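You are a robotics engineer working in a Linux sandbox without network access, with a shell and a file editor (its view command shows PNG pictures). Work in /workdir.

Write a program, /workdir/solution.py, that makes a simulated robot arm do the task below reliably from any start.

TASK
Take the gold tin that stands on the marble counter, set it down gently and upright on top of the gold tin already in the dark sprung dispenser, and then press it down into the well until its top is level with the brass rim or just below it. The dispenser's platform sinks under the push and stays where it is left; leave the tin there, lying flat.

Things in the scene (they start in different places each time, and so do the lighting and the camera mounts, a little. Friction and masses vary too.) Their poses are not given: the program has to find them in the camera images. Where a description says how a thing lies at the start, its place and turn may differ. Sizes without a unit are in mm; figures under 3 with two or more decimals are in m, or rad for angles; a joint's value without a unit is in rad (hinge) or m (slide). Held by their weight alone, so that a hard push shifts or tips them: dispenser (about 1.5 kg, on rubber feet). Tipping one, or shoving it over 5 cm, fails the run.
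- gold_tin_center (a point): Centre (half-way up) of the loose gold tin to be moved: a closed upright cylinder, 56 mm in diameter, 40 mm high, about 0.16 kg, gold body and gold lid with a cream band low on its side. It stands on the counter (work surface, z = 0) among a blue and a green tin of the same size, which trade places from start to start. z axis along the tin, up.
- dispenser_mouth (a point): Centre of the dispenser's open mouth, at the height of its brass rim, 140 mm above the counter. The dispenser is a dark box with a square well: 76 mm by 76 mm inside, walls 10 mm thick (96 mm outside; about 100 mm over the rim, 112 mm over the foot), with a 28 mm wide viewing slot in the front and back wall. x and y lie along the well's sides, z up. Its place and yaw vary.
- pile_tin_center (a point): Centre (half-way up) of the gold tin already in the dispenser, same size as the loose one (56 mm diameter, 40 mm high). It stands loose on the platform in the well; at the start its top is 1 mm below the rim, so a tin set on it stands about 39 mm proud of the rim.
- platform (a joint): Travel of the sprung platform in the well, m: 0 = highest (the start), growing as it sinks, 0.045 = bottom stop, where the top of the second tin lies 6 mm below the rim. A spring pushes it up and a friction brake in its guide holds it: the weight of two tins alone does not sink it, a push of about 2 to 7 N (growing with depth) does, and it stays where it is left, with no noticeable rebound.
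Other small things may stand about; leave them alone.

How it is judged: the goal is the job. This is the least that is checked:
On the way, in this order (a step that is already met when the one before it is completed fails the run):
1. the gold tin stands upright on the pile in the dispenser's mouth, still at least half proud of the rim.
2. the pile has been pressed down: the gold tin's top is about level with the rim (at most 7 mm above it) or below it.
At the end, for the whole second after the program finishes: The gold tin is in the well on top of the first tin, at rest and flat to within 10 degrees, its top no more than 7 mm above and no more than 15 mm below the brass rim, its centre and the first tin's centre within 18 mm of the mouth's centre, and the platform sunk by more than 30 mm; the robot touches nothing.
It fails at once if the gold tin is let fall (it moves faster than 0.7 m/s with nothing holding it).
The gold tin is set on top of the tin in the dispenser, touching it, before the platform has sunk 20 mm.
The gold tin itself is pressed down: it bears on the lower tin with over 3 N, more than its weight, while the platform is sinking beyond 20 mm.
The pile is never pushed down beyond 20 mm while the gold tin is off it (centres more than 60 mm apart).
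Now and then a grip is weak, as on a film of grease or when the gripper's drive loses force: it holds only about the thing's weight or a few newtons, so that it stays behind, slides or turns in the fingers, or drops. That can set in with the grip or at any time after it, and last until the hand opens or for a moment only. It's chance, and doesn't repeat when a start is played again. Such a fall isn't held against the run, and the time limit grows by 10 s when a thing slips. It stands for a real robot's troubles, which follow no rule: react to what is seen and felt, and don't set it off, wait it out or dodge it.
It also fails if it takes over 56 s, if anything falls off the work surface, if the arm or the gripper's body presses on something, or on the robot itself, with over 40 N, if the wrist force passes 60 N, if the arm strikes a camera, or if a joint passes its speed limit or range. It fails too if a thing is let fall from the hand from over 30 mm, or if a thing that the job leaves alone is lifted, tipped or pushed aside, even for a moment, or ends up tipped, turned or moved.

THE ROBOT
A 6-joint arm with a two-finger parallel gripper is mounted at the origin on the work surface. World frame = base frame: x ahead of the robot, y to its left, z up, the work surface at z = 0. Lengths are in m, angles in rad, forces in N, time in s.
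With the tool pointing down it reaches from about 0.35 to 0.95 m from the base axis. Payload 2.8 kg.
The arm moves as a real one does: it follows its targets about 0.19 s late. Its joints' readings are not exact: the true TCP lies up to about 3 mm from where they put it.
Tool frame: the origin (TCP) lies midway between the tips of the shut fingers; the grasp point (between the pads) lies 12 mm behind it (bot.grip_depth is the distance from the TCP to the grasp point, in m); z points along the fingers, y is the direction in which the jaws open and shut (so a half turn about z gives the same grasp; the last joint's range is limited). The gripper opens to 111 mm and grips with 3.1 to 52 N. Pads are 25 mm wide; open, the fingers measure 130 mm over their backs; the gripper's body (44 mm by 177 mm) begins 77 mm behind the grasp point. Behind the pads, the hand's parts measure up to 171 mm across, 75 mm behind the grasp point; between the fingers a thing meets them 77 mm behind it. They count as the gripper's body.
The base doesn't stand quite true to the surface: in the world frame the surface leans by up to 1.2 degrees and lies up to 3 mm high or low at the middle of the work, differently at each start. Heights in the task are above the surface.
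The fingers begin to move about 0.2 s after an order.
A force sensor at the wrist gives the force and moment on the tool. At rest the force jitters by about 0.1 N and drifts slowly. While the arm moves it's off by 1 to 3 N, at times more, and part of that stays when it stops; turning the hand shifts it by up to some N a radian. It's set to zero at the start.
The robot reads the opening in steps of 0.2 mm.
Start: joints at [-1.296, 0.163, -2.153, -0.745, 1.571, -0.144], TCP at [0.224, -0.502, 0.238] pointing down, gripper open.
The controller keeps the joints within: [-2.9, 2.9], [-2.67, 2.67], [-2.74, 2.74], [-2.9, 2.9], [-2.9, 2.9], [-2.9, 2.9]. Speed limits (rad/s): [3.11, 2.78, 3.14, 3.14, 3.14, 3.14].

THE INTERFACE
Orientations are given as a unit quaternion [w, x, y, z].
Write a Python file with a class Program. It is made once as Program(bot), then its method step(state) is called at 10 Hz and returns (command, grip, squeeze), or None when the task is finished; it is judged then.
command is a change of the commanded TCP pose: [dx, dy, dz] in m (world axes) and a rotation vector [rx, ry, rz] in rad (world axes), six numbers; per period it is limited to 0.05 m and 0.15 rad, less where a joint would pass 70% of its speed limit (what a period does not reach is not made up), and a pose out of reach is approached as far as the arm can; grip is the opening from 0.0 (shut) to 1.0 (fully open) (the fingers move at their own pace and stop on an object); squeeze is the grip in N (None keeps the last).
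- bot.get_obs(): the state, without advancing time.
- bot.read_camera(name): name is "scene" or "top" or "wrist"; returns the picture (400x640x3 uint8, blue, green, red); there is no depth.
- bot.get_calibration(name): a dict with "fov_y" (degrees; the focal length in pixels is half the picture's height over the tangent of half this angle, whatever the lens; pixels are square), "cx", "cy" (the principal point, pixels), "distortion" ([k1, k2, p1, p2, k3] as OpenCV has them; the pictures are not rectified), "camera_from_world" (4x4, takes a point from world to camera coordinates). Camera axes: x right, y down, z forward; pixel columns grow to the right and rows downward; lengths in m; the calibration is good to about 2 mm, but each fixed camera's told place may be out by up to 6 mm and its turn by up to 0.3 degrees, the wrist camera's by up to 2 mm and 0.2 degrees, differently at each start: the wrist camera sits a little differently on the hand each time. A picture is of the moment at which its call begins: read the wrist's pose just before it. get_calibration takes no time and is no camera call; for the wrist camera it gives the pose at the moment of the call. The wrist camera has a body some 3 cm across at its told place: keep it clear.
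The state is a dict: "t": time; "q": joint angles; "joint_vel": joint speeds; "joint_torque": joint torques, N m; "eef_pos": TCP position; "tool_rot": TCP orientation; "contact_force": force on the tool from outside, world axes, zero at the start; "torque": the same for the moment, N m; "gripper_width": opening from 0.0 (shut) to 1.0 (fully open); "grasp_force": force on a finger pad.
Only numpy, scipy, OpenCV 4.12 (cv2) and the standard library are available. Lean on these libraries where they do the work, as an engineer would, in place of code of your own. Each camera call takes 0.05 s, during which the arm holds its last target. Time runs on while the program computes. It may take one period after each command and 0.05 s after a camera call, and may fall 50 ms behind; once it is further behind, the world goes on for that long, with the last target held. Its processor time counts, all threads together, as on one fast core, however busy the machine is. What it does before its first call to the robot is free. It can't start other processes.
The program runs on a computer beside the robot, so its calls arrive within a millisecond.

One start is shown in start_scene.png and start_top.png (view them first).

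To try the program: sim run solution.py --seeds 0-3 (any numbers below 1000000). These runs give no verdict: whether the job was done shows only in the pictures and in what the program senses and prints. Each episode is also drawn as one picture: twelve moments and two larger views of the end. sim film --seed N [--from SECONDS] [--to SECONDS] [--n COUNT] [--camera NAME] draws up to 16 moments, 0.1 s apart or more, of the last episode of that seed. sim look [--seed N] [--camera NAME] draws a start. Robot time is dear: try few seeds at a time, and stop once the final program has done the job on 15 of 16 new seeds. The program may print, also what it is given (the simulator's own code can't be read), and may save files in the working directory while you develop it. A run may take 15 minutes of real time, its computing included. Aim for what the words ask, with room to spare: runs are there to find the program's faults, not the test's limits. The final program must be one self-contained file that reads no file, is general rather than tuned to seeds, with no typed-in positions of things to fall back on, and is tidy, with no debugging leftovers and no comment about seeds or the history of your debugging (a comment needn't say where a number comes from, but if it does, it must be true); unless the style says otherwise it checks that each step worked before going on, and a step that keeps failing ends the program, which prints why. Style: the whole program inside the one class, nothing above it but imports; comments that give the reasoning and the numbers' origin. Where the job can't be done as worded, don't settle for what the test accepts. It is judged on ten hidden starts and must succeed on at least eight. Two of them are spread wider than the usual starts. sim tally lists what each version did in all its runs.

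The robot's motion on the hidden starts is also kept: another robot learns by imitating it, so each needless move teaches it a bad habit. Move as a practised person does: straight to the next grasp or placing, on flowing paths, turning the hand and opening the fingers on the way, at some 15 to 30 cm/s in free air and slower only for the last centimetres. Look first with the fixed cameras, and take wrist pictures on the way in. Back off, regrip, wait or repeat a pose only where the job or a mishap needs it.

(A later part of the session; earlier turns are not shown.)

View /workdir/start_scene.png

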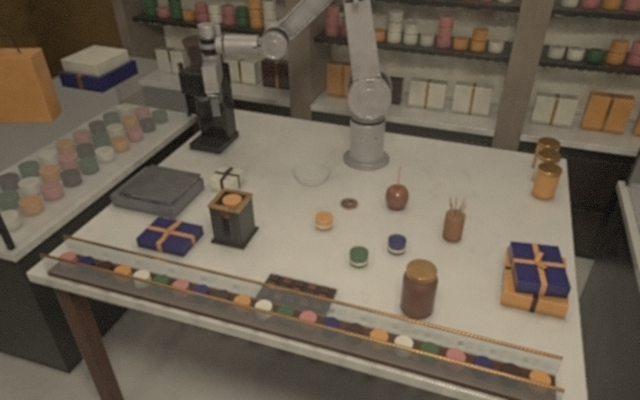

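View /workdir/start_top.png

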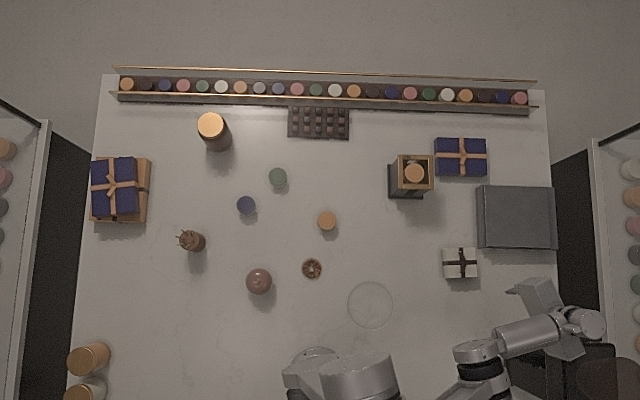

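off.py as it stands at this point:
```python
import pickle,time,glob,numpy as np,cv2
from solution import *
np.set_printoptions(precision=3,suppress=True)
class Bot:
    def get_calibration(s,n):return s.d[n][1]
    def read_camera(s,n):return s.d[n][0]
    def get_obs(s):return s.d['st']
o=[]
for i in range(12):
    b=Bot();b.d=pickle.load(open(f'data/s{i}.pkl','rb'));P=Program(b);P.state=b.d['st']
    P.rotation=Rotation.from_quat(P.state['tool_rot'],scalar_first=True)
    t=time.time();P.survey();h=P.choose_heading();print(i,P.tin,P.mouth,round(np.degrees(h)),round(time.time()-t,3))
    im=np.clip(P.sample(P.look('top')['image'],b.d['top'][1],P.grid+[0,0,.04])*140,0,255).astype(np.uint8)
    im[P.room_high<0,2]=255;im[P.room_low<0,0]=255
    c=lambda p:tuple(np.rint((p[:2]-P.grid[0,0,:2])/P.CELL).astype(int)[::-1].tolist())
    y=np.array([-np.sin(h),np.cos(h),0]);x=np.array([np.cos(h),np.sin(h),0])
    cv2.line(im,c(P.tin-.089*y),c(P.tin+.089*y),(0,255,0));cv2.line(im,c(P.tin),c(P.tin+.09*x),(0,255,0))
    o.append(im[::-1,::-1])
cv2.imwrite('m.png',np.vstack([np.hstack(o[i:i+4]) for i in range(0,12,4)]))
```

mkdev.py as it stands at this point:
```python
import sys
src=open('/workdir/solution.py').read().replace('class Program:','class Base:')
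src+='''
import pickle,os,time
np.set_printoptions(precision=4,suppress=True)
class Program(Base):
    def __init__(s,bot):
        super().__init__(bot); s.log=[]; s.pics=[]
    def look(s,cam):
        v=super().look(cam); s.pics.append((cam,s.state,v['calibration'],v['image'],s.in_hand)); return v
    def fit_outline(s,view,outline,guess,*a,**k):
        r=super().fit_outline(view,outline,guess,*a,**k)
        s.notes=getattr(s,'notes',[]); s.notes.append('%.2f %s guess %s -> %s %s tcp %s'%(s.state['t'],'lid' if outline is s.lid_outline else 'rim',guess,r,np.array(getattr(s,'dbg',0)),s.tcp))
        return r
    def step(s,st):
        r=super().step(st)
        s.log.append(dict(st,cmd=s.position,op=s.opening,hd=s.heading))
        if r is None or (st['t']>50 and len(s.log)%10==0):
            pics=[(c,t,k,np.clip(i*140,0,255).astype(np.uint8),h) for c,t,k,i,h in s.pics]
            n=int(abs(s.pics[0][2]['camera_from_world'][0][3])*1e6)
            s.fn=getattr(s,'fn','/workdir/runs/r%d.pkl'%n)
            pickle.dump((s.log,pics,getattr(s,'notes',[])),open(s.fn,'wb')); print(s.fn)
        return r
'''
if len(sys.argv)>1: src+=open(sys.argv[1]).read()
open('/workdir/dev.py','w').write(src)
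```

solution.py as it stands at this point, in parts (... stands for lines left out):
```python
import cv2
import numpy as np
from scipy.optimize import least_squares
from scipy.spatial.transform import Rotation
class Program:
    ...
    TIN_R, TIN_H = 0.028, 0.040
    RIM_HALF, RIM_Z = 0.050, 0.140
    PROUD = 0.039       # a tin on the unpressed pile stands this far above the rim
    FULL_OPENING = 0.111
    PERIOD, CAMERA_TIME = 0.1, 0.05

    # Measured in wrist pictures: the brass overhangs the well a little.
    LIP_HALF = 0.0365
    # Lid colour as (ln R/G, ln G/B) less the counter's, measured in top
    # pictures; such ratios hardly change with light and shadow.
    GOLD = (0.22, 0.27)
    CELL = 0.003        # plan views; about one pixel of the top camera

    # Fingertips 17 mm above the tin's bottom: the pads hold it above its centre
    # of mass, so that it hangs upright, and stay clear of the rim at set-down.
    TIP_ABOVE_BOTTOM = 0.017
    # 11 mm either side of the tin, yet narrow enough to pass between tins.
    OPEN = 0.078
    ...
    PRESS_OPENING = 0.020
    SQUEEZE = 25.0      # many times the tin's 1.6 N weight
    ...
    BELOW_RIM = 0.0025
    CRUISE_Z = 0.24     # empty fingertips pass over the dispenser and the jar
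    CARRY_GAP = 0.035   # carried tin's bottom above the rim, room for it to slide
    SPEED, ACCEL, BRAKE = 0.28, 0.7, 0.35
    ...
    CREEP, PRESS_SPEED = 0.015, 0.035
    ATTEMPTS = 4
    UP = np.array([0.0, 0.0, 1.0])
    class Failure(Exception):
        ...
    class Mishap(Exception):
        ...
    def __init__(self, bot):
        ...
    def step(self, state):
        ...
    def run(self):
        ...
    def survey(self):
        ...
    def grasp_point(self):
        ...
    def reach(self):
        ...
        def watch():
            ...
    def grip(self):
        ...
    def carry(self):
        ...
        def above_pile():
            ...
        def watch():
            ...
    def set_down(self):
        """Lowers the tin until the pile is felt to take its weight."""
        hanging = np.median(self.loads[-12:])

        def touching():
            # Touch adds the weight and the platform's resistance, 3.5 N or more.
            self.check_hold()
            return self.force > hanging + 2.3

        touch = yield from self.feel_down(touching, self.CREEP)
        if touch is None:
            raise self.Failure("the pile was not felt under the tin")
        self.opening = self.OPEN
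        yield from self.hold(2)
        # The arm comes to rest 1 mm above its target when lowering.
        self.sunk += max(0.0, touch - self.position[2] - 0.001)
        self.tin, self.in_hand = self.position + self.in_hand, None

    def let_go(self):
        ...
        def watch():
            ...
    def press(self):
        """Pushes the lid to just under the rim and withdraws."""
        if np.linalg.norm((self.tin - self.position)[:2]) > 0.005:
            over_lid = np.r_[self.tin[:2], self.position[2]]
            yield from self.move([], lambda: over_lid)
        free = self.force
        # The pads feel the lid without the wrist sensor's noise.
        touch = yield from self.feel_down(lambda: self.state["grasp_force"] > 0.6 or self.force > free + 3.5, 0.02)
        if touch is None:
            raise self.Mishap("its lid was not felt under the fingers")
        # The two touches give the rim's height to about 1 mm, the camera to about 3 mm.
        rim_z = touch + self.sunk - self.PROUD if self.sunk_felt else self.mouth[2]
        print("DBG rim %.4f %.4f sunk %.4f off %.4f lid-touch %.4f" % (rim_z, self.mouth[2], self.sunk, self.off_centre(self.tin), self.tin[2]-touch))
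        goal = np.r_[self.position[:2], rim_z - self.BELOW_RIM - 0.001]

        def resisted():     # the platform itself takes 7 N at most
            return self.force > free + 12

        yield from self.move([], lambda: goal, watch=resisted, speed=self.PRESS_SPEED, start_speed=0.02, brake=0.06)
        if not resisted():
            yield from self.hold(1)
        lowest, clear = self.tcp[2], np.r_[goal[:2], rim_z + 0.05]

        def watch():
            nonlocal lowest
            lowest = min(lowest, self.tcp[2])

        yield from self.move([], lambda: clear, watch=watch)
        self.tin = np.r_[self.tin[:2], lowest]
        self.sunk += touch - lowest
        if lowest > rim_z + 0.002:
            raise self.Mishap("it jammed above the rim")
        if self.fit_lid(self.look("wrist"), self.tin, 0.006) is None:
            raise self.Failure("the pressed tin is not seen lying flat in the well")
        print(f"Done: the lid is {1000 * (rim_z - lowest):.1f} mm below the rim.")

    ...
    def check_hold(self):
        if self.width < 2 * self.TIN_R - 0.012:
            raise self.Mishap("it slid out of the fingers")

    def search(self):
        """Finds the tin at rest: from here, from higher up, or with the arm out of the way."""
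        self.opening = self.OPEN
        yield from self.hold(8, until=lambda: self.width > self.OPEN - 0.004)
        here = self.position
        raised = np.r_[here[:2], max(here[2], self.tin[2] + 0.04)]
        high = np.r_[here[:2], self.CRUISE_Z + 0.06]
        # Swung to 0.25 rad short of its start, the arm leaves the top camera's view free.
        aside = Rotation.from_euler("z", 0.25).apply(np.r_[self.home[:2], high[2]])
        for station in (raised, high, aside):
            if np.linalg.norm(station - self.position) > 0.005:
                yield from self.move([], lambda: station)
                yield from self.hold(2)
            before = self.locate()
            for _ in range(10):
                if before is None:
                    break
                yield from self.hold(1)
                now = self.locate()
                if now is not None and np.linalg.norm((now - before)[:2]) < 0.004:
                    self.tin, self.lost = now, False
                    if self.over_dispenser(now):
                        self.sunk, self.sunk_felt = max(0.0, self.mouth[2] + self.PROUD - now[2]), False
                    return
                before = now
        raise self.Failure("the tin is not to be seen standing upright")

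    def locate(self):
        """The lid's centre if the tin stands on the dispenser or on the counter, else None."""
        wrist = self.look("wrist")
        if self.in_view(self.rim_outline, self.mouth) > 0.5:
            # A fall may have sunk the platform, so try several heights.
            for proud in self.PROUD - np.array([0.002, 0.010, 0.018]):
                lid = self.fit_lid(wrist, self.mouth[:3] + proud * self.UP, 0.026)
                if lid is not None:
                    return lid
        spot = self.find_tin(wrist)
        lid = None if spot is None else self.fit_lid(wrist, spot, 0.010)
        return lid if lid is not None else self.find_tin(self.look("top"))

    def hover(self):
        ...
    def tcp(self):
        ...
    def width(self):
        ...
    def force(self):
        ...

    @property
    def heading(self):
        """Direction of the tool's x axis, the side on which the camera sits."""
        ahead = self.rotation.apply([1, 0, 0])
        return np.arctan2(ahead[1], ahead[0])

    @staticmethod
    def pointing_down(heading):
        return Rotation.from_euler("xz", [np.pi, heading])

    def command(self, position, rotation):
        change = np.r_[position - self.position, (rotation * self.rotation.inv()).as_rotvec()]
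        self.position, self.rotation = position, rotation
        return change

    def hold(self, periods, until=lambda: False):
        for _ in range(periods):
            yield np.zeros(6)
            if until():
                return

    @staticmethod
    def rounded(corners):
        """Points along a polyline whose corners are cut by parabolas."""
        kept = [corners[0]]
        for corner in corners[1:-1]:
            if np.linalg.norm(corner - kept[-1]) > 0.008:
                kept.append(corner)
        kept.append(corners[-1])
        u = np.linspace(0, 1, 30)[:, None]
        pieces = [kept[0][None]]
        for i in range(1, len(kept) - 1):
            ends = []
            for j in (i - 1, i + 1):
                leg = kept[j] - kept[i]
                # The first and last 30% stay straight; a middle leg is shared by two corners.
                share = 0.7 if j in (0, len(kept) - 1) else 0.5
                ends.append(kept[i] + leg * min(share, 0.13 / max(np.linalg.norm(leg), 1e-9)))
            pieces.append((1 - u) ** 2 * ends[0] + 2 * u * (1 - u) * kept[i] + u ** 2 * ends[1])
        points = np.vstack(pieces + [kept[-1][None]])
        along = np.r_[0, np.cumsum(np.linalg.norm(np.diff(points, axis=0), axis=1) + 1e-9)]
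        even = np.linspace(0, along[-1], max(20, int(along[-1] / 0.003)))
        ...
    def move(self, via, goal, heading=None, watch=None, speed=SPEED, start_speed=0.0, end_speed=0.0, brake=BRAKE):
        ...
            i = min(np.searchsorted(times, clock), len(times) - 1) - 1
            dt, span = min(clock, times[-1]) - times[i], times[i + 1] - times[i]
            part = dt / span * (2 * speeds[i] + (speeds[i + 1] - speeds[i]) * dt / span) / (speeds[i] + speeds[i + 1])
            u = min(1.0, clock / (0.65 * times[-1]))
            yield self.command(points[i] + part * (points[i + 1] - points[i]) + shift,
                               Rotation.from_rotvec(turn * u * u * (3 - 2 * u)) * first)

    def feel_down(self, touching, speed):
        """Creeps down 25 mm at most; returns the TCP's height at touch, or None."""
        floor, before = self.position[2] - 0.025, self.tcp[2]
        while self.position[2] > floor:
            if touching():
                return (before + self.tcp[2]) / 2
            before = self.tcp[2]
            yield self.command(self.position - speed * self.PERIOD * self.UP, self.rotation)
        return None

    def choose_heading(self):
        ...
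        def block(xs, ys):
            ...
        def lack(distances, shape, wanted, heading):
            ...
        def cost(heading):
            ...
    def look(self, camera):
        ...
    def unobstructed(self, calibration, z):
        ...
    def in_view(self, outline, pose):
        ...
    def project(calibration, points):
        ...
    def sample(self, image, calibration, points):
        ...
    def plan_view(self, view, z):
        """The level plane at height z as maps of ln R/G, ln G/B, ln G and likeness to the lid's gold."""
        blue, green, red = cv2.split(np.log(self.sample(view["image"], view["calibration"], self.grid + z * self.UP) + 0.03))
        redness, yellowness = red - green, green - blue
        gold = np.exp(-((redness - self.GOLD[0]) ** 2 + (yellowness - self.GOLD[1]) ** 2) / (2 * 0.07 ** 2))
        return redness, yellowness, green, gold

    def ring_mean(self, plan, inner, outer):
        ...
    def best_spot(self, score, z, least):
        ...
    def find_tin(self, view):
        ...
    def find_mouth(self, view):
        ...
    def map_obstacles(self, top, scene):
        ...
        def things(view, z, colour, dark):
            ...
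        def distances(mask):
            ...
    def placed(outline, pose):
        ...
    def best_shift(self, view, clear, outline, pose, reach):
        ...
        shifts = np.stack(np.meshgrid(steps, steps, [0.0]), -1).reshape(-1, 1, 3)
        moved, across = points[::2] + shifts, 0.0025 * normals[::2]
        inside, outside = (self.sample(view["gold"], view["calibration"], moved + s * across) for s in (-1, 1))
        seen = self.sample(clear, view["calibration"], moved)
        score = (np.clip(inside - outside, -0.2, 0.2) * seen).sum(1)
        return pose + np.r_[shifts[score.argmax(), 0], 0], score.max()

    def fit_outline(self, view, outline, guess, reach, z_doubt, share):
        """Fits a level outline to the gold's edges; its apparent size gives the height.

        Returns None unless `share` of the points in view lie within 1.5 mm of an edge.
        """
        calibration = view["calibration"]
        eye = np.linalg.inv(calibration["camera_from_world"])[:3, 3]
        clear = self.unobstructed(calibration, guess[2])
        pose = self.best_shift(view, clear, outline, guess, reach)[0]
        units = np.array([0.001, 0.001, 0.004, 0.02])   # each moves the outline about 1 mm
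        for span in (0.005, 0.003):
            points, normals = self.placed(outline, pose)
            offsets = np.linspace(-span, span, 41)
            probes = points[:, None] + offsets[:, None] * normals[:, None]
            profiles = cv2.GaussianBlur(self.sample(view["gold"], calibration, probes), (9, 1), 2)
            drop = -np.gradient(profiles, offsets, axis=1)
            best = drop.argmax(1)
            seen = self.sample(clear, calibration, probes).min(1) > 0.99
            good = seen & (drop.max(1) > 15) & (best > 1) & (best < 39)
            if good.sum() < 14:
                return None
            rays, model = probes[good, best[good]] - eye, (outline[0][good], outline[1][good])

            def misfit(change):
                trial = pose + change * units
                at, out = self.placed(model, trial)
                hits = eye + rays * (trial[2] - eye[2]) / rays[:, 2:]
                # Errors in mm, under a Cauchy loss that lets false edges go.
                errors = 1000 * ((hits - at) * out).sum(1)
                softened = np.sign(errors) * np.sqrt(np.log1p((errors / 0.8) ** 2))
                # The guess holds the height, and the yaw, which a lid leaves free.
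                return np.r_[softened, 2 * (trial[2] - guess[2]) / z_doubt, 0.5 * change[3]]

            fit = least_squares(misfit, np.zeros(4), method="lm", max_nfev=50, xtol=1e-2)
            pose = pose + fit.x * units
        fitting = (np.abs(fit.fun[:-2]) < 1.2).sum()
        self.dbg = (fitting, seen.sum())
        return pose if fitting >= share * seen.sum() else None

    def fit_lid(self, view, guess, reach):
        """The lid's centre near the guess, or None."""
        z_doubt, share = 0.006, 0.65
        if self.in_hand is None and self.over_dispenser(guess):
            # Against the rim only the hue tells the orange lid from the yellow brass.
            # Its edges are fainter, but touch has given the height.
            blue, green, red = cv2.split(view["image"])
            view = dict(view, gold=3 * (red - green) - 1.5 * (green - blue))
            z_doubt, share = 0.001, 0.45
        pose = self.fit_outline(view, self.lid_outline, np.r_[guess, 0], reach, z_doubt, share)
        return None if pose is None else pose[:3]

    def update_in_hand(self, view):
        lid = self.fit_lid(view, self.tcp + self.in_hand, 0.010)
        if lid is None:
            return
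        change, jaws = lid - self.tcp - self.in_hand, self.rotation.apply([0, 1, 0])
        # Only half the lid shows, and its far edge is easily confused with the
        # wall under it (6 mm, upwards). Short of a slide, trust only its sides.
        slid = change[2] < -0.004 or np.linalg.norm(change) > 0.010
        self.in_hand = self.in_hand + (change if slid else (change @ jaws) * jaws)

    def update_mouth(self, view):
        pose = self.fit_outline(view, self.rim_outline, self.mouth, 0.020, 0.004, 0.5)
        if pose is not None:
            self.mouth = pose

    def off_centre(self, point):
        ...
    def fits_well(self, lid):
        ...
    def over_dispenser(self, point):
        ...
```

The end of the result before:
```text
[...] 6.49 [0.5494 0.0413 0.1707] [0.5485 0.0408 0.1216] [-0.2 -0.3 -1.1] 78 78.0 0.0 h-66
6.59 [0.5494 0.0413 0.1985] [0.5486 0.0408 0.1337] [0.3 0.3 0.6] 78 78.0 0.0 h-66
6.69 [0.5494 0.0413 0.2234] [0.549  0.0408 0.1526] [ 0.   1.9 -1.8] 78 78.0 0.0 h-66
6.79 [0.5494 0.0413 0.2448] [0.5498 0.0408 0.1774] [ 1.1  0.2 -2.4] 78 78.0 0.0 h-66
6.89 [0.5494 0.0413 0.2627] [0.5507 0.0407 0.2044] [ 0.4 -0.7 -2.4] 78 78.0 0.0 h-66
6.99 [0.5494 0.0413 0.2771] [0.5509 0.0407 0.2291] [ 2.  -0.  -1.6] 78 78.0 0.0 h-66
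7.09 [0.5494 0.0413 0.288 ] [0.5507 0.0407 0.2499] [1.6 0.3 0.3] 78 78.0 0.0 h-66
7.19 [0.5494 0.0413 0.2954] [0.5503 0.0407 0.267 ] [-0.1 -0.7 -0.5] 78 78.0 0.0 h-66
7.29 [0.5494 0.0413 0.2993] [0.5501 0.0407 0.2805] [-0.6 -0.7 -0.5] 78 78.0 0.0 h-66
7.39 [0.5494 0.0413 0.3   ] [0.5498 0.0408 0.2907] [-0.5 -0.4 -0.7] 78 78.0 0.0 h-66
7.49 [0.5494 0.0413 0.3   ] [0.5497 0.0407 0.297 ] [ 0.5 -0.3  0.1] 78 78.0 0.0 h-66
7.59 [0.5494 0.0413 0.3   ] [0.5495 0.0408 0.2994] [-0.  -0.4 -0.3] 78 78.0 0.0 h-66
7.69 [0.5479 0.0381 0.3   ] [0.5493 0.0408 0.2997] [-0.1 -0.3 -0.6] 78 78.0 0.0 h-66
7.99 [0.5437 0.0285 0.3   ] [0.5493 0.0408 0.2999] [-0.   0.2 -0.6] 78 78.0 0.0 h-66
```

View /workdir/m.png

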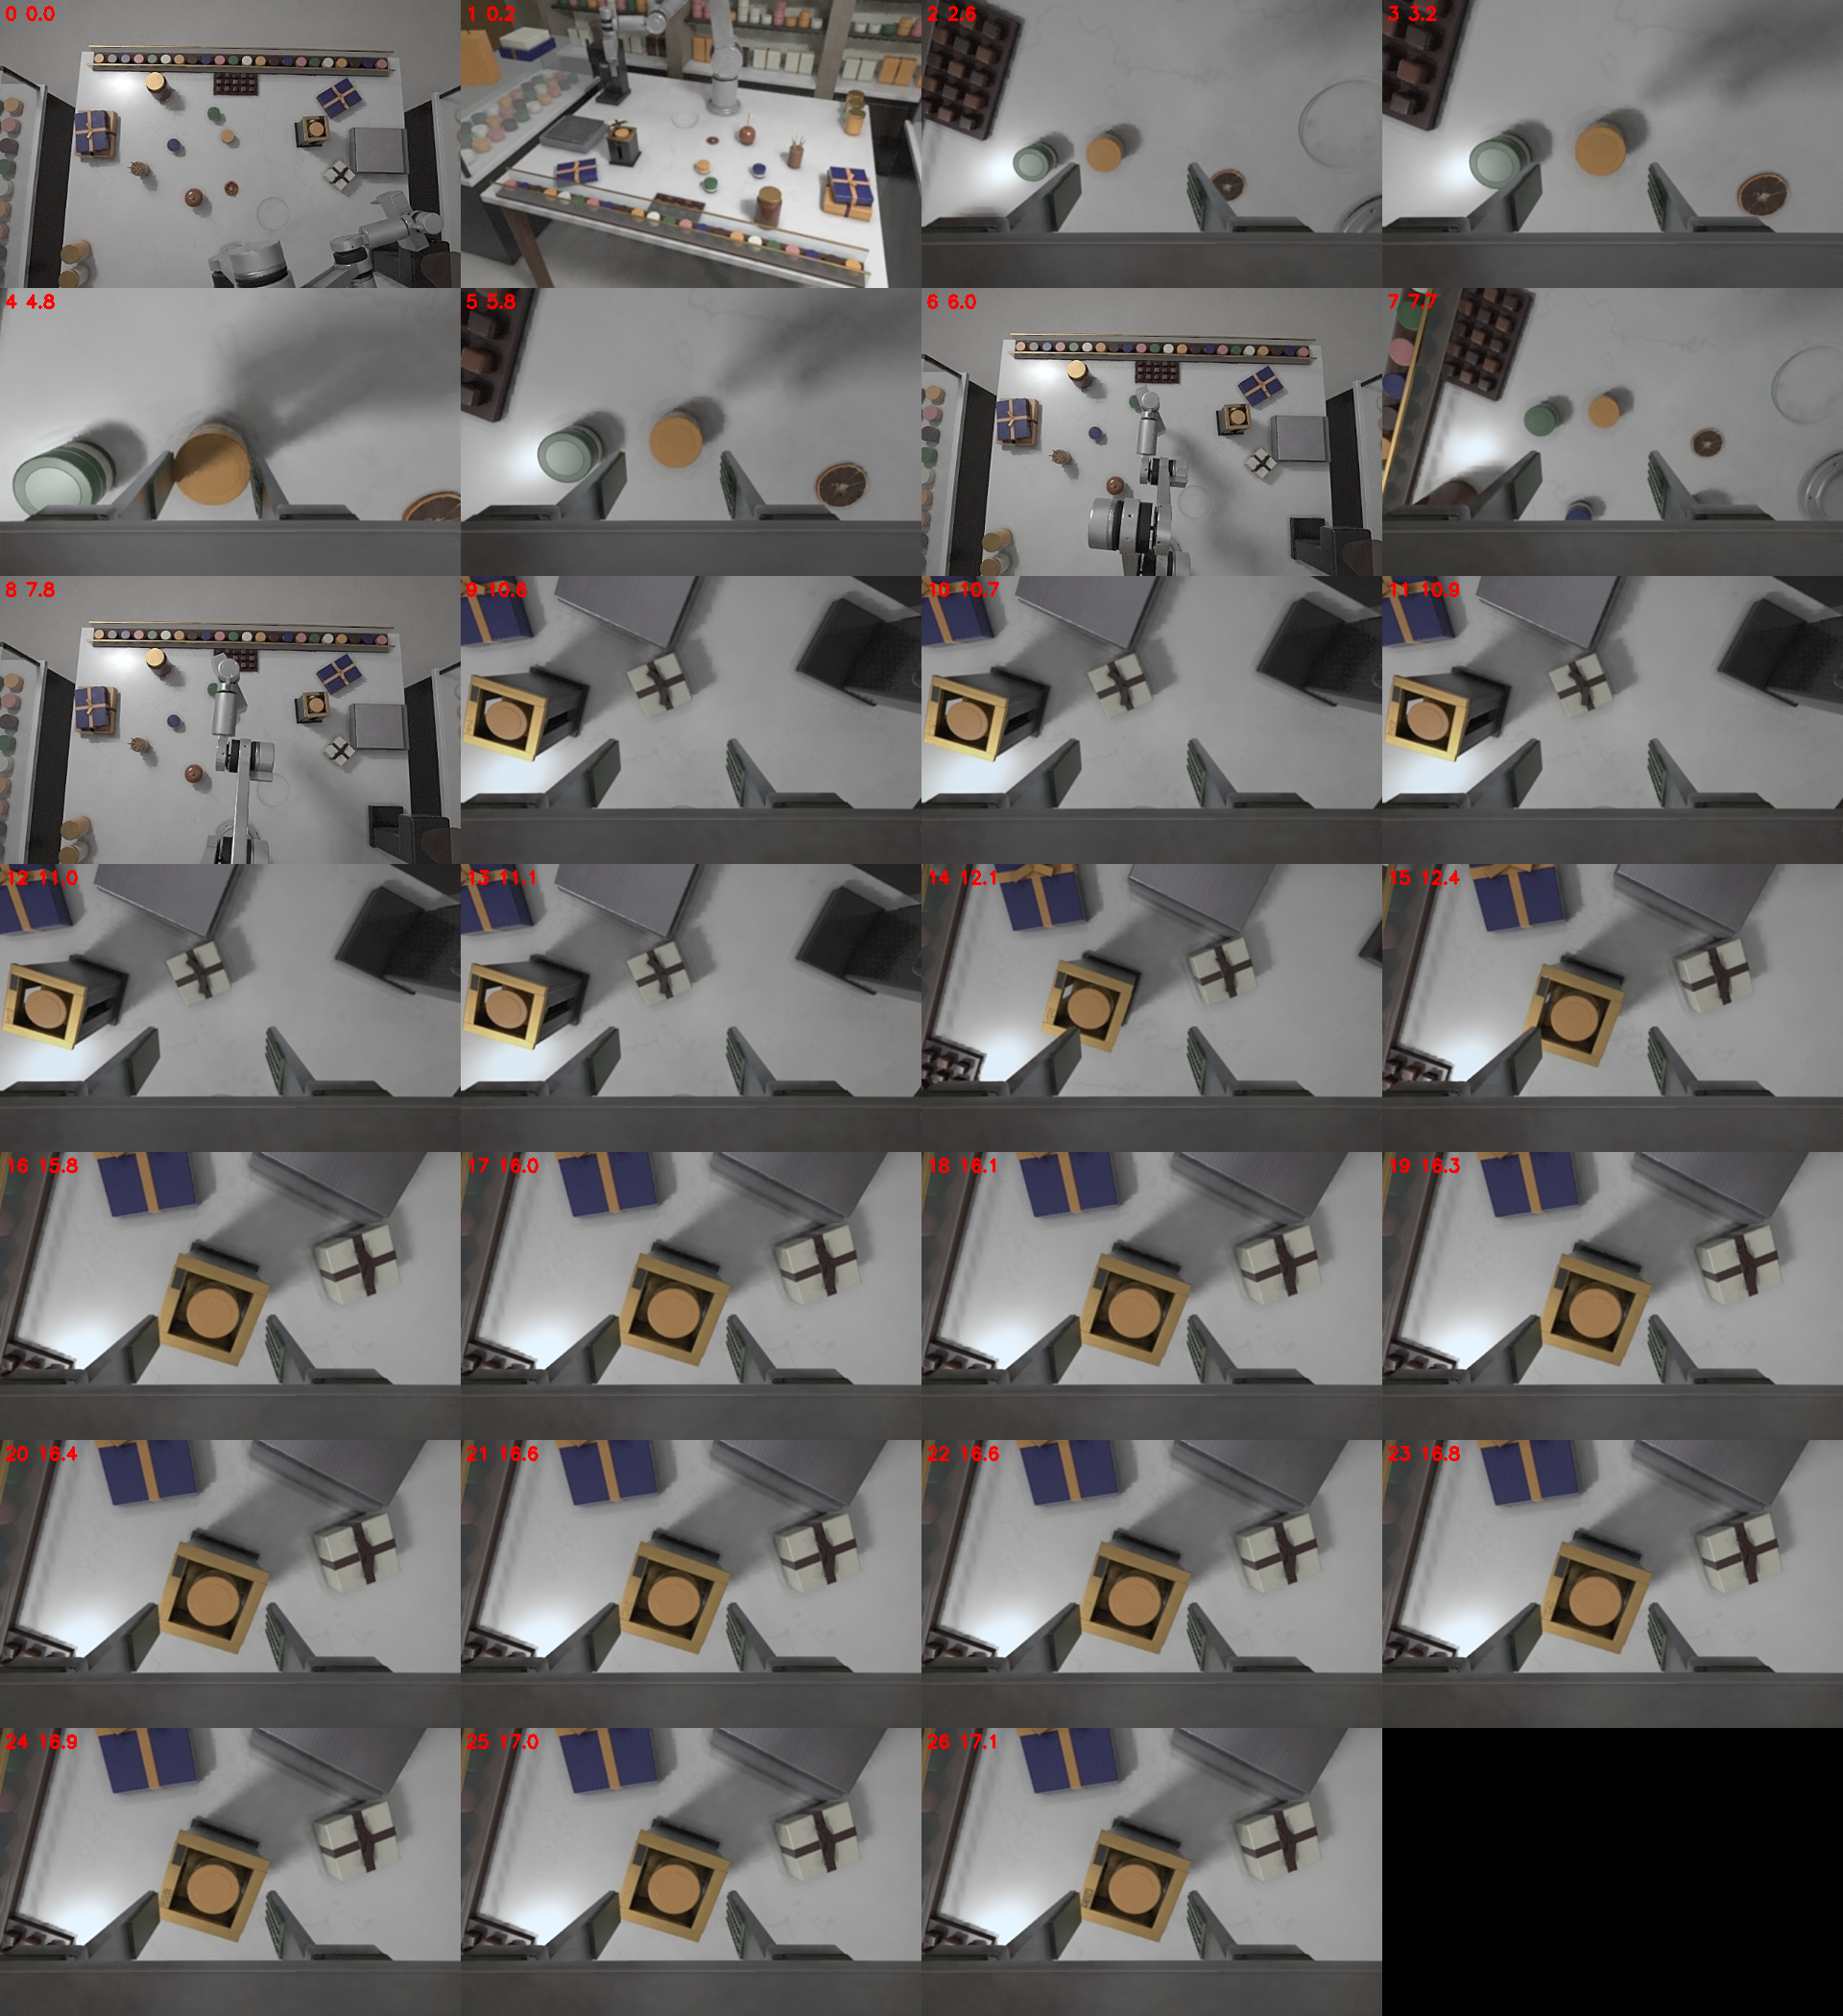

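```bash
cd /workdir; python3 - <<'E'
import pickle,glob,numpy as np,cv2,re
from solution import *
np.set_printoptions(precision=2,suppress=True)
P=Program(None)
for f in sorted(glob.glob('runs/*.pkl')):
    log,pics,notes=pickle.load(open(f,'rb'))
    n=[n for n in notes if ' lid ' in n][1];g=np.array(re.findall(r'\[(.*?)\]',n)[1].split(),float)[:3];t=float(n.split()[0])
    r=[]
    for p in (pics[0],min(pics,key=lambda p:abs(p[1]['t']-t))):
        u,v=P.project(p[2],g).astype(int);L=np.log(p[3][v-2:v+3,u-2:u+3].reshape(-1,3).mean(0)/140+.03);a,b=L[2]-L[1],L[1]-L[0]
        r+=[np.hypot(a,b),np.degrees(np.arctan2(b,a))]
    print(f,np.array(r))
log,pics,notes=pickle.load(open('runs/r31148.pkl','rb'))
o=[p[3] for p in pics[5:9]]
cv2.imwrite('m.png',np.vstack([np.hstack(o[:2]),np.hstack(o[2:])]))
E
```

View /workdir/m.png

```text
runs/r0.pkl [ 0.37 52.68  0.47 59.37]
runs/r1.pkl [ 0.35 51.73  0.43 54.04]
runs/r11448.pkl [ 0.34 47.39  0.45 52.78]
runs/r18213.pkl [ 0.32 49.    0.5  56.61]
runs/r19277.pkl [ 0.36 54.52  0.43 58.78]
runs/r2.pkl [ 0.34 50.68  0.44 54.64]
runs/r3.pkl [ 0.35 53.14  0.43 60.95]
runs/r31148.pkl [ 0.35 48.65  0.45 54.82]
runs/r37341.pkl [ 0.35 51.01  0.48 56.92]
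runs/r37744.pkl [ 0.36 51.81  0.41 53.72]
runs/r41618.pkl [ 0.35 49.04  0.44 54.35]
runs/r41933.pkl [ 0.38 51.31  0.48 56.25]
runs/r48890.pkl [ 0.35 50.21  0.33 51.05]
runs/r53750.pkl [ 0.37 51.44  0.43 54.45]
runs/r6053.pkl [ 0.37 53.49  0.5  60.37]
```

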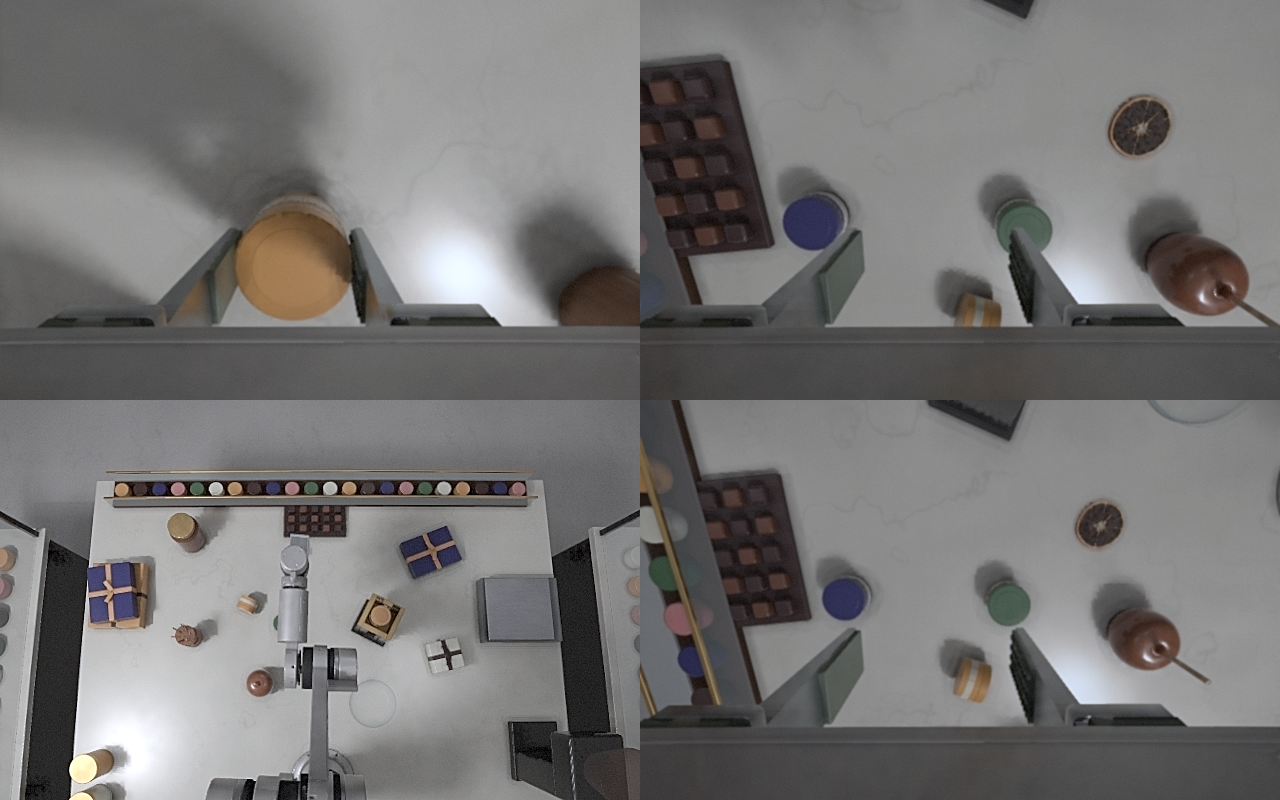

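```bash
cd /workdir; python3 - <<'E'
s=open('solution.py').read()
def rep(a,b):
    global s
    assert s.count(a)==1,(a,s.count(a))
    s=s.replace(a,b)
rep('''    # Lid colour as (ln R/G, ln G/B) less the counter's, measured in top
    # pictures; such ratios hardly change with light and shadow.
    GOLD = (0.22, 0.27)
''','''    # Colour is taken as (ln R/G, ln G/B) less the counter's, which hardly changes
    # with light and shadow. In trials the lid's pointed at 47 to 61 degrees and
    # was 0.32 to 0.50 long.
    GOLD_HUE = np.radians(53)
''')
rep('''        gold = np.exp(-((redness - self.GOLD[0]) ** 2 + (yellowness - self.GOLD[1]) ** 2) / (2 * 0.07 ** 2))
''','''        strength, hue = cv2.cartToPolar(redness, yellowness)
        gold = np.minimum(strength / 0.28, 1) ** 2 * np.exp(-0.5 * ((hue - float(self.GOLD_HUE)) / 0.22) ** 2)
''')
rep('''        Returns None unless `share` of the points in view lie within 1.5 mm of an edge.''','''        Returns the pose and the share of the points in view that lie within 1.5 mm of an edge.''')
rep('reach, z_doubt, share):\n        """Fits','reach, z_doubt):\n        """Fits')
rep('''            if good.sum() < 14:
                return None''','''            if good.sum() < 14:
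                return pose, 0.0''')
rep('''        fitting = (np.abs(fit.fun[:-2]) < 1.2).sum()
        self.dbg = (fitting, seen.sum())
        return pose if fitting >= share * seen.sum() else None''','''        return pose, (np.abs(fit.fun[:-2]) < 1.2).sum() / seen.sum()''')
a=s.index('    def fit_lid');b=s.index('    def update_in_hand')
s=s[:a]+'''    @staticmethod
    def against_brass(view):
        """The view with a measure of gold that tells the orange lid from the yellow rim."""
        blue, green, red = cv2.split(view["image"])
        return dict(view, gold=3 * (red - green) - 1.5 * (green - blue))

    def fit_lid(self, view, guess, reach):
        """The lid's centre near the guess, or None."""
        z_doubt, least = 0.006, 0.6
        if self.in_hand is None and self.over_dispenser(guess):
            # The edges are fainter here, but the height is known better.
            view, z_doubt, least = self.against_brass(view), 0.002, 0.45
        pose, share = self.fit_outline(view, self.lid_outline, np.r_[guess, 0], reach, z_doubt)
        return pose[:3] if share >= least else None

'''+s[b:]
rep('''        pose = self.fit_outline(view, self.rim_outline, self.mouth, 0.020, 0.004, 0.5)
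        if pose is not None:
''','''        pose, share = self.fit_outline(view, self.rim_outline, self.mouth, 0.020, 0.004)
        if share >= 0.5:
''')
rep('''        if self.in_view(self.rim_outline, self.mouth) > 0.5:
            # A fall may have sunk the platform, so try several heights.
            for proud in self.PROUD - np.array([0.002, 0.010, 0.018]):
                lid = self.fit_lid(wrist, self.mouth[:3] + proud * self.UP, 0.026)
                if lid is not None:
                    return lid
''','''        if self.over_dispenser(self.tcp):
            # A fall may have sunk the platform, so the height is open. Level with
            # the rim, the best fit is the lid of the tin that was there before.
            view = self.against_brass(wrist)
            fits = [self.fit_outline(view, self.lid_outline, self.mouth + [0, 0, proud, 0], 0.024, 0.012)
                    for proud in np.linspace(0, self.PROUD, 4)]
            pose, share = max(fits, key=lambda fit: fit[1])
            if share > 0.6 and pose[2] > self.mouth[2] + 0.010:
                return pose[:3]
''')
rep('''        raised = np.r_[here[:2], max(here[2], self.tin[2] + 0.04)]
''','''        tallest = self.mouth[2] + self.PROUD if self.over_dispenser(here) else self.TIN_H
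        raised = np.r_[here[:2], max(here[2], tallest + 0.04)]
''')
rep('''    def feel_down(self, touching, speed):
        """Creeps down 25 mm at most; returns the TCP's height at touch, or None."""
        floor, before = self.position[2] - 0.025, self.tcp[2]
        while self.position[2] > floor:''','''    def feel_down(self, touching, speed):
        """Creeps down, to the rim's level at most; returns the TCP's height at touch, or None."""
        before = self.tcp[2]
        while self.position[2] > self.mouth[2] - 0.002:''')
rep('''        if touch is None:
            raise self.Failure("the pile was not felt under the tin")
        self.opening''','''        if touch is None:
            raise self.Failure("the pile was not felt under the tin")
        self.opening''')
rep('''        if self.width < 2 * self.TIN_R - 0.012:
''','''        if self.state["grasp_force"] < self.SQUEEZE / 2:
            self.sunk_felt = self.sunk_felt and not self.over_dispenser(self.tcp)
        if self.width < 2 * self.TIN_R - 0.012:
''')
rep('''        # The two touches give the rim's height to about 1 mm, the camera to about 3 mm.
        rim_z = touch + self.sunk - self.PROUD if self.sunk_felt else self.mouth[2]
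''','''        # The two touches give the rim's height to about 1 mm, the camera to about
        # 3 mm; but a tin that slid or fell has sunk the platform unfelt.
        rim_z = touch + self.sunk - self.PROUD
        if not self.sunk_felt or abs(rim_z - self.mouth[2]) > 0.005:
            rim_z = self.mouth[2] + 0.001
''')
open('solution.py','w').write(s)
m=open('mkdev.py').read().replace("np.array(getattr(s,'dbg',0))","''").replace("guess,r,","guess,'%s %.2f'%r,")
open('mkdev.py','w').write(m)
E
python3 off.py; python3 - <<'E'
import sys;sys.path.insert(0,'/workdir')
import pickle,glob,numpy as np
from solution import *
np.set_printoptions(precision=3,suppress=True,linewidth=200)
class Bot:
    def get_calibration(s,n):return s.p[2]
    def read_camera(s,n):return s.p[3]
    def get_obs(s):return s.p[1]
class Q(Program):
    def best_spot(s,S,z,l):
        S=np.where(s.in_reach,S,-1).astype(np.float32);o=[]
        for _ in range(2):
            i,j=np.unravel_index(S.argmax(),S.shape);o+=[*s.grid[i,j,:2],S[i,j]];cv2.circle(S,(int(j),int(i)),18,-9,-1)
        print(np.array(o),end=' ')
b=Bot();P=Q(b)
for i in range(12):
    d=pickle.load(open(f'/workdir/data/s{i}.pkl','rb'));b.p=('',d['st'],d['top'][1],d['top'][0]);v=P.look('top');P.find_tin(v);P.find_mouth(v);print()
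for r,ii in ((41933,(2,3,5,6,7,8,9)),(31148,(6,7,8,9,10,11)),(53750,(7,9,10))):
  log,pics,notes=pickle.load(open(f'/workdir/runs/r{r}.pkl','rb'))
  for i in ii:
    b.p=pics[i];print(r,i,b.p[0],end=' ');P.find_tin(P.look('x'));print()
for r,m in ((19277,(.5137,-.1059,.1382,-.12)),(53750,(.6091,-.0573,.139,.44)),(41933,(.5665,-.313,.1395,.077))):
  log,pics,notes=pickle.load(open(f'/workdir/runs/r{r}.pkl','rb'));P.mouth=np.array(m)
  for p in pics:
    if p[0]=='wrist' and p[1]['eef_pos'][2]>.2 and P.over_dispenser(p[1]['eef_pos']) and p[1]['gripper_width']>.6:
        b.p=p;v=P.against_brass(P.look('wrist'))
        f=[P.fit_outline(v,P.lid_outline,P.mouth+[0,0,h,0],.024,.012) for h in np.linspace(0,.039,4)]
        print(r,round(p[1]['t'],1),*['%.3f %.2f |'%(a[2],s) for a,s in f],max(f,key=lambda x:x[1])[0])
E
```

```text
0 [0.624 0.324 0.04 ] [ 0.466 -0.166  0.14  -0.524] -91 0.399
1 [0.462 0.132 0.04 ] [ 0.604 -0.044  0.14   0.436] -66 0.392
2 [0.618 0.075 0.04 ] [ 0.523 -0.104  0.14  -0.087] -66 0.359
3 [0.549 0.045 0.04 ] [ 0.57  -0.311  0.14   0.087] -66 0.306
4 [0.57  0.261 0.04 ] [ 0.554 -0.111  0.14  -0.436] -66 0.281
5 [0.39  0.201 0.04 ] [ 0.564 -0.185  0.14  -0.175] -66 0.271
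6 [0.528 0.162 0.04 ] [ 0.509 -0.118  0.14   0.349] -66 0.265
7 [0.51  0.147 0.04 ] [ 0.551 -0.108  0.14  -0.262] -66 0.261
8 [0.426 0.093 0.04 ] [ 0.562 -0.158  0.14   0.262] -66 0.281
9 [0.603 0.366 0.04 ] [ 0.509 -0.18   0.14   0.262] -61 0.265
10 [0.447 0.111 0.04 ] [ 0.555 -0.189  0.14  -0.349] -66 0.267
11 [0.603 0.336 0.04 ] [ 0.362 -0.253  0.14  -0.524] -41 0.28
[0.624 0.324 0.751 0.798 0.456 0.238] [ 0.474 -0.162  0.925  0.744  0.402  0.548] 
[0.462 0.132 0.863 0.756 0.387 0.405] [ 0.6   -0.042  0.961  0.702  0.339  0.48 ] 
[ 0.618  0.075  0.802  0.903 -0.09   0.241] [ 0.519 -0.102  0.959  0.753  0.384  0.571] 
[ 0.549  0.045  0.841  0.9   -0.096  0.164] [ 0.57  -0.315  0.958  0.756  0.342  0.63 ] 
[0.57  0.261 0.771 0.783 0.45  0.252] [ 0.552 -0.111  0.913  0.732  0.393  0.557] 
[0.39  0.201 0.847 0.897 0.276 0.263] [ 0.558 -0.183  0.948  0.759  0.342  0.6  ] 
[ 0.528  0.162  0.796  0.894 -0.09   0.256] [ 0.507 -0.114  0.895  0.741  0.417  0.534] 
[ 0.51   0.147  0.855  0.897 -0.093  0.152] [ 0.555 -0.108  0.96   0.738  0.354  0.581] 
[0.426 0.093 0.848 0.894 0.27  0.229] [ 0.558 -0.15   0.951  0.708  0.381  0.513] 
[0.603 0.366 0.755 0.78  0.351 0.233] [ 0.507 -0.174  0.937  0.723  0.309  0.489] 
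[0.447 0.111 0.738 0.807 0.351 0.278] [ 0.555 -0.189  0.937  0.753  0.3    0.55 ] 
[0.603 0.336 0.757 0.885 0.276 0.255] [ 0.36  -0.249  0.935  0.72   0.321  0.51 ] 
41933 2 wrist [ 0.549  0.042  0.876  0.792 -0.471  0.   ] 
41933 3 wrist [ 0.546  0.042  0.864  0.552 -0.351  0.   ] 
41933 5 wrist [ 0.546  0.042  0.867  0.555 -0.348  0.   ] 
41933 6 top [ 0.9   -0.096  0.152  0.9    0.273  0.135] 
41933 7 wrist [ 0.552  0.045  0.888  0.771 -0.372  0.   ] 
41933 8 top [ 0.9   -0.099  0.154  0.9    0.273  0.134] 
41933 9 wrist [ 0.627 -0.255  0.095  0.633 -0.585  0.   ] 
31148 6 wrist [ 0.516  0.207  0.173  0.795 -0.495  0.   ] 
31148 7 top [0.798 0.456 0.224 0.903 0.279 0.216] 
31148 8 wrist [ 0.519  0.225  0.276  0.771 -0.402  0.   ] 
31148 9 top [0.798 0.456 0.231 0.903 0.279 0.207] 
31148 10 wrist [ 0.672 -0.012  0.     0.672  0.054  0.   ] 
31148 11 top [0.798 0.456 0.217 0.903 0.279 0.197] 
53750 7 wrist [ 0.612 -0.027  0.015  0.864 -0.09   0.008] 
53750 9 wrist [ 0.864 -0.09   0.026  0.612 -0.027  0.015] 
53750 10 wrist [ 0.891 -0.093  0.473  0.609 -0.03   0.012] 
19277 2.4 0.149 0.67 | 0.150 0.71 | 0.156 0.83 | 0.162 0.69 | [ 0.513 -0.107  0.156 -0.12 ]
19277 10.8 0.153 0.69 | 0.171 0.90 | 0.172 0.79 | 0.174 0.81 | [ 0.508 -0.109  0.171 -0.12 ]
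19277 11.0 0.155 0.73 | 0.169 0.71 | 0.172 0.75 | 0.173 0.81 | [ 0.508 -0.11   0.173 -0.12 ]
19277 14.6 0.157 0.81 | 0.167 0.88 | 0.172 0.77 | 0.173 0.83 | [ 0.521 -0.099  0.167 -0.12 ]
19277 14.8 0.155 0.79 | 0.168 0.90 | 0.172 0.92 | 0.171 0.92 | [ 0.52  -0.102  0.172 -0.12 ]
19277 18.4 0.158 0.77 | 0.164 0.83 | 0.168 0.79 | 0.170 0.81 | [ 0.523 -0.098  0.164 -0.12 ]
19277 18.6 0.159 0.90 | 0.166 0.88 | 0.170 0.81 | 0.172 0.81 | [ 0.523 -0.095  0.159 -0.12 ]
19277 18.6 0.155 0.81 | 0.164 0.83 | 0.172 0.85 | 0.173 0.88 | [ 0.523 -0.101  0.173 -0.12 ]
19277 18.8 0.152 0.75 | 0.168 0.71 | 0.172 0.81 | 0.174 0.85 | [ 0.522 -0.102  0.174 -0.12 ]
53750 8.4 0.144 0.88 | 0.146 0.79 | 0.146 0.88 | 0.182 0.60 | [ 0.609 -0.06   0.144  0.44 ]
53750 8.6 0.144 0.77 | 0.147 0.88 | 0.147 0.88 | 0.187 0.57 | [ 0.609 -0.061  0.147  0.44 ]
53750 8.7 0.144 0.69 | 0.145 0.71 | 0.146 0.65 | 0.179 0.70 | [ 0.609 -0.06   0.145  0.44 ]
53750 8.8 0.140 0.71 | 0.142 0.81 | 0.143 0.83 | 0.186 0.56 | [ 0.61  -0.061  0.143  0.44 ]
53750 12.4 0.142 0.73 | 0.146 0.75 | 0.149 0.71 | 0.189 0.61 | [ 0.609 -0.062  0.146  0.44 ]
53750 12.7 0.147 0.75 | 0.146 0.69 | 0.149 0.69 | 0.182 0.50 | [ 0.609 -0.062  0.147  0.44 ]
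53750 12.8 0.146 0.73 | 0.147 0.69 | 0.151 0.73 | 0.181 0.59 | [ 0.609 -0.062  0.146  0.44 ]
53750 13.0 0.142 0.77 | 0.148 0.71 | 0.148 0.77 | 0.180 0.54 | [ 0.609 -0.061  0.142  0.44 ]
53750 13.1 0.142 0.77 | 0.144 0.75 | 0.147 0.67 | 0.185 0.67 | [ 0.61  -0.061  0.142  0.44 ]
53750 13.3 0.145 0.77 | 0.148 0.73 | 0.150 0.75 | 0.187 0.56 | [ 0.609 -0.061  0.145  0.44 ]
53750 13.4 0.145 0.77 | 0.149 0.67 | 0.150 0.75 | 0.182 0.66 | [ 0.609 -0.061  0.145  0.44 ]
53750 13.5 0.146 0.79 | 0.147 0.71 | 0.147 0.69 | 0.191 0.78 | [ 0.61  -0.062  0.146  0.44 ]
41933 12.4 0.141 0.71 | 0.149 0.75 | 0.152 0.75 | 0.155 0.77 | [ 0.562 -0.32   0.155  0.077]
41933 15.8 0.145 0.67 | 0.147 0.73 | 0.146 0.58 | 0.165 0.60 | [ 0.564 -0.316  0.147  0.077]
41933 16.0 0.145 0.67 | 0.144 0.71 | 0.148 0.77 | 0.174 0.54 | [ 0.564 -0.317  0.148  0.077]
41933 16.1 0.143 0.85 | 0.143 0.88 | 0.145 0.92 | 0.171 0.56 | [ 0.564 -0.315  0.145  0.077]
41933 16.3 0.146 0.79 | 0.148 0.79 | 0.150 0.77 | 0.166 0.65 | [ 0.564 -0.316  0.146  0.077]
41933 16.4 0.142 0.88 | 0.143 0.88 | 0.144 0.92 | 0.173 0.62 | [ 0.564 -0.315  0.144  0.077]
41933 16.6 0.147 0.85 | 0.147 0.81 | 0.150 0.83 | 0.173 0.58 | [ 0.564 -0.316  0.147  0.077]
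41933 16.6 0.136 0.85 | 0.137 0.85 | 0.141 0.88 | 0.167 0.56 | [ 0.564 -0.315  0.141  0.077]
41933 16.8 0.134 0.90 | 0.138 0.85 | 0.141 0.85 | 0.174 0.56 | [ 0.563 -0.312  0.134  0.077]
41933 16.9 0.145 0.71 | 0.146 0.73 | 0.146 0.62 | 0.169 0.62 | [ 0.564 -0.316  0.146  0.077]
41933 17.0 0.143 0.77 | 0.145 0.69 | 0.147 0.79 | 0.166 0.54 | [ 0.564 -0.317  0.147  0.077]
41933 17.1 0.142 0.62 | 0.144 0.77 | 0.148 0.85 | 0.168 0.58 | [ 0.564 -0.317  0.148  0.077]
```

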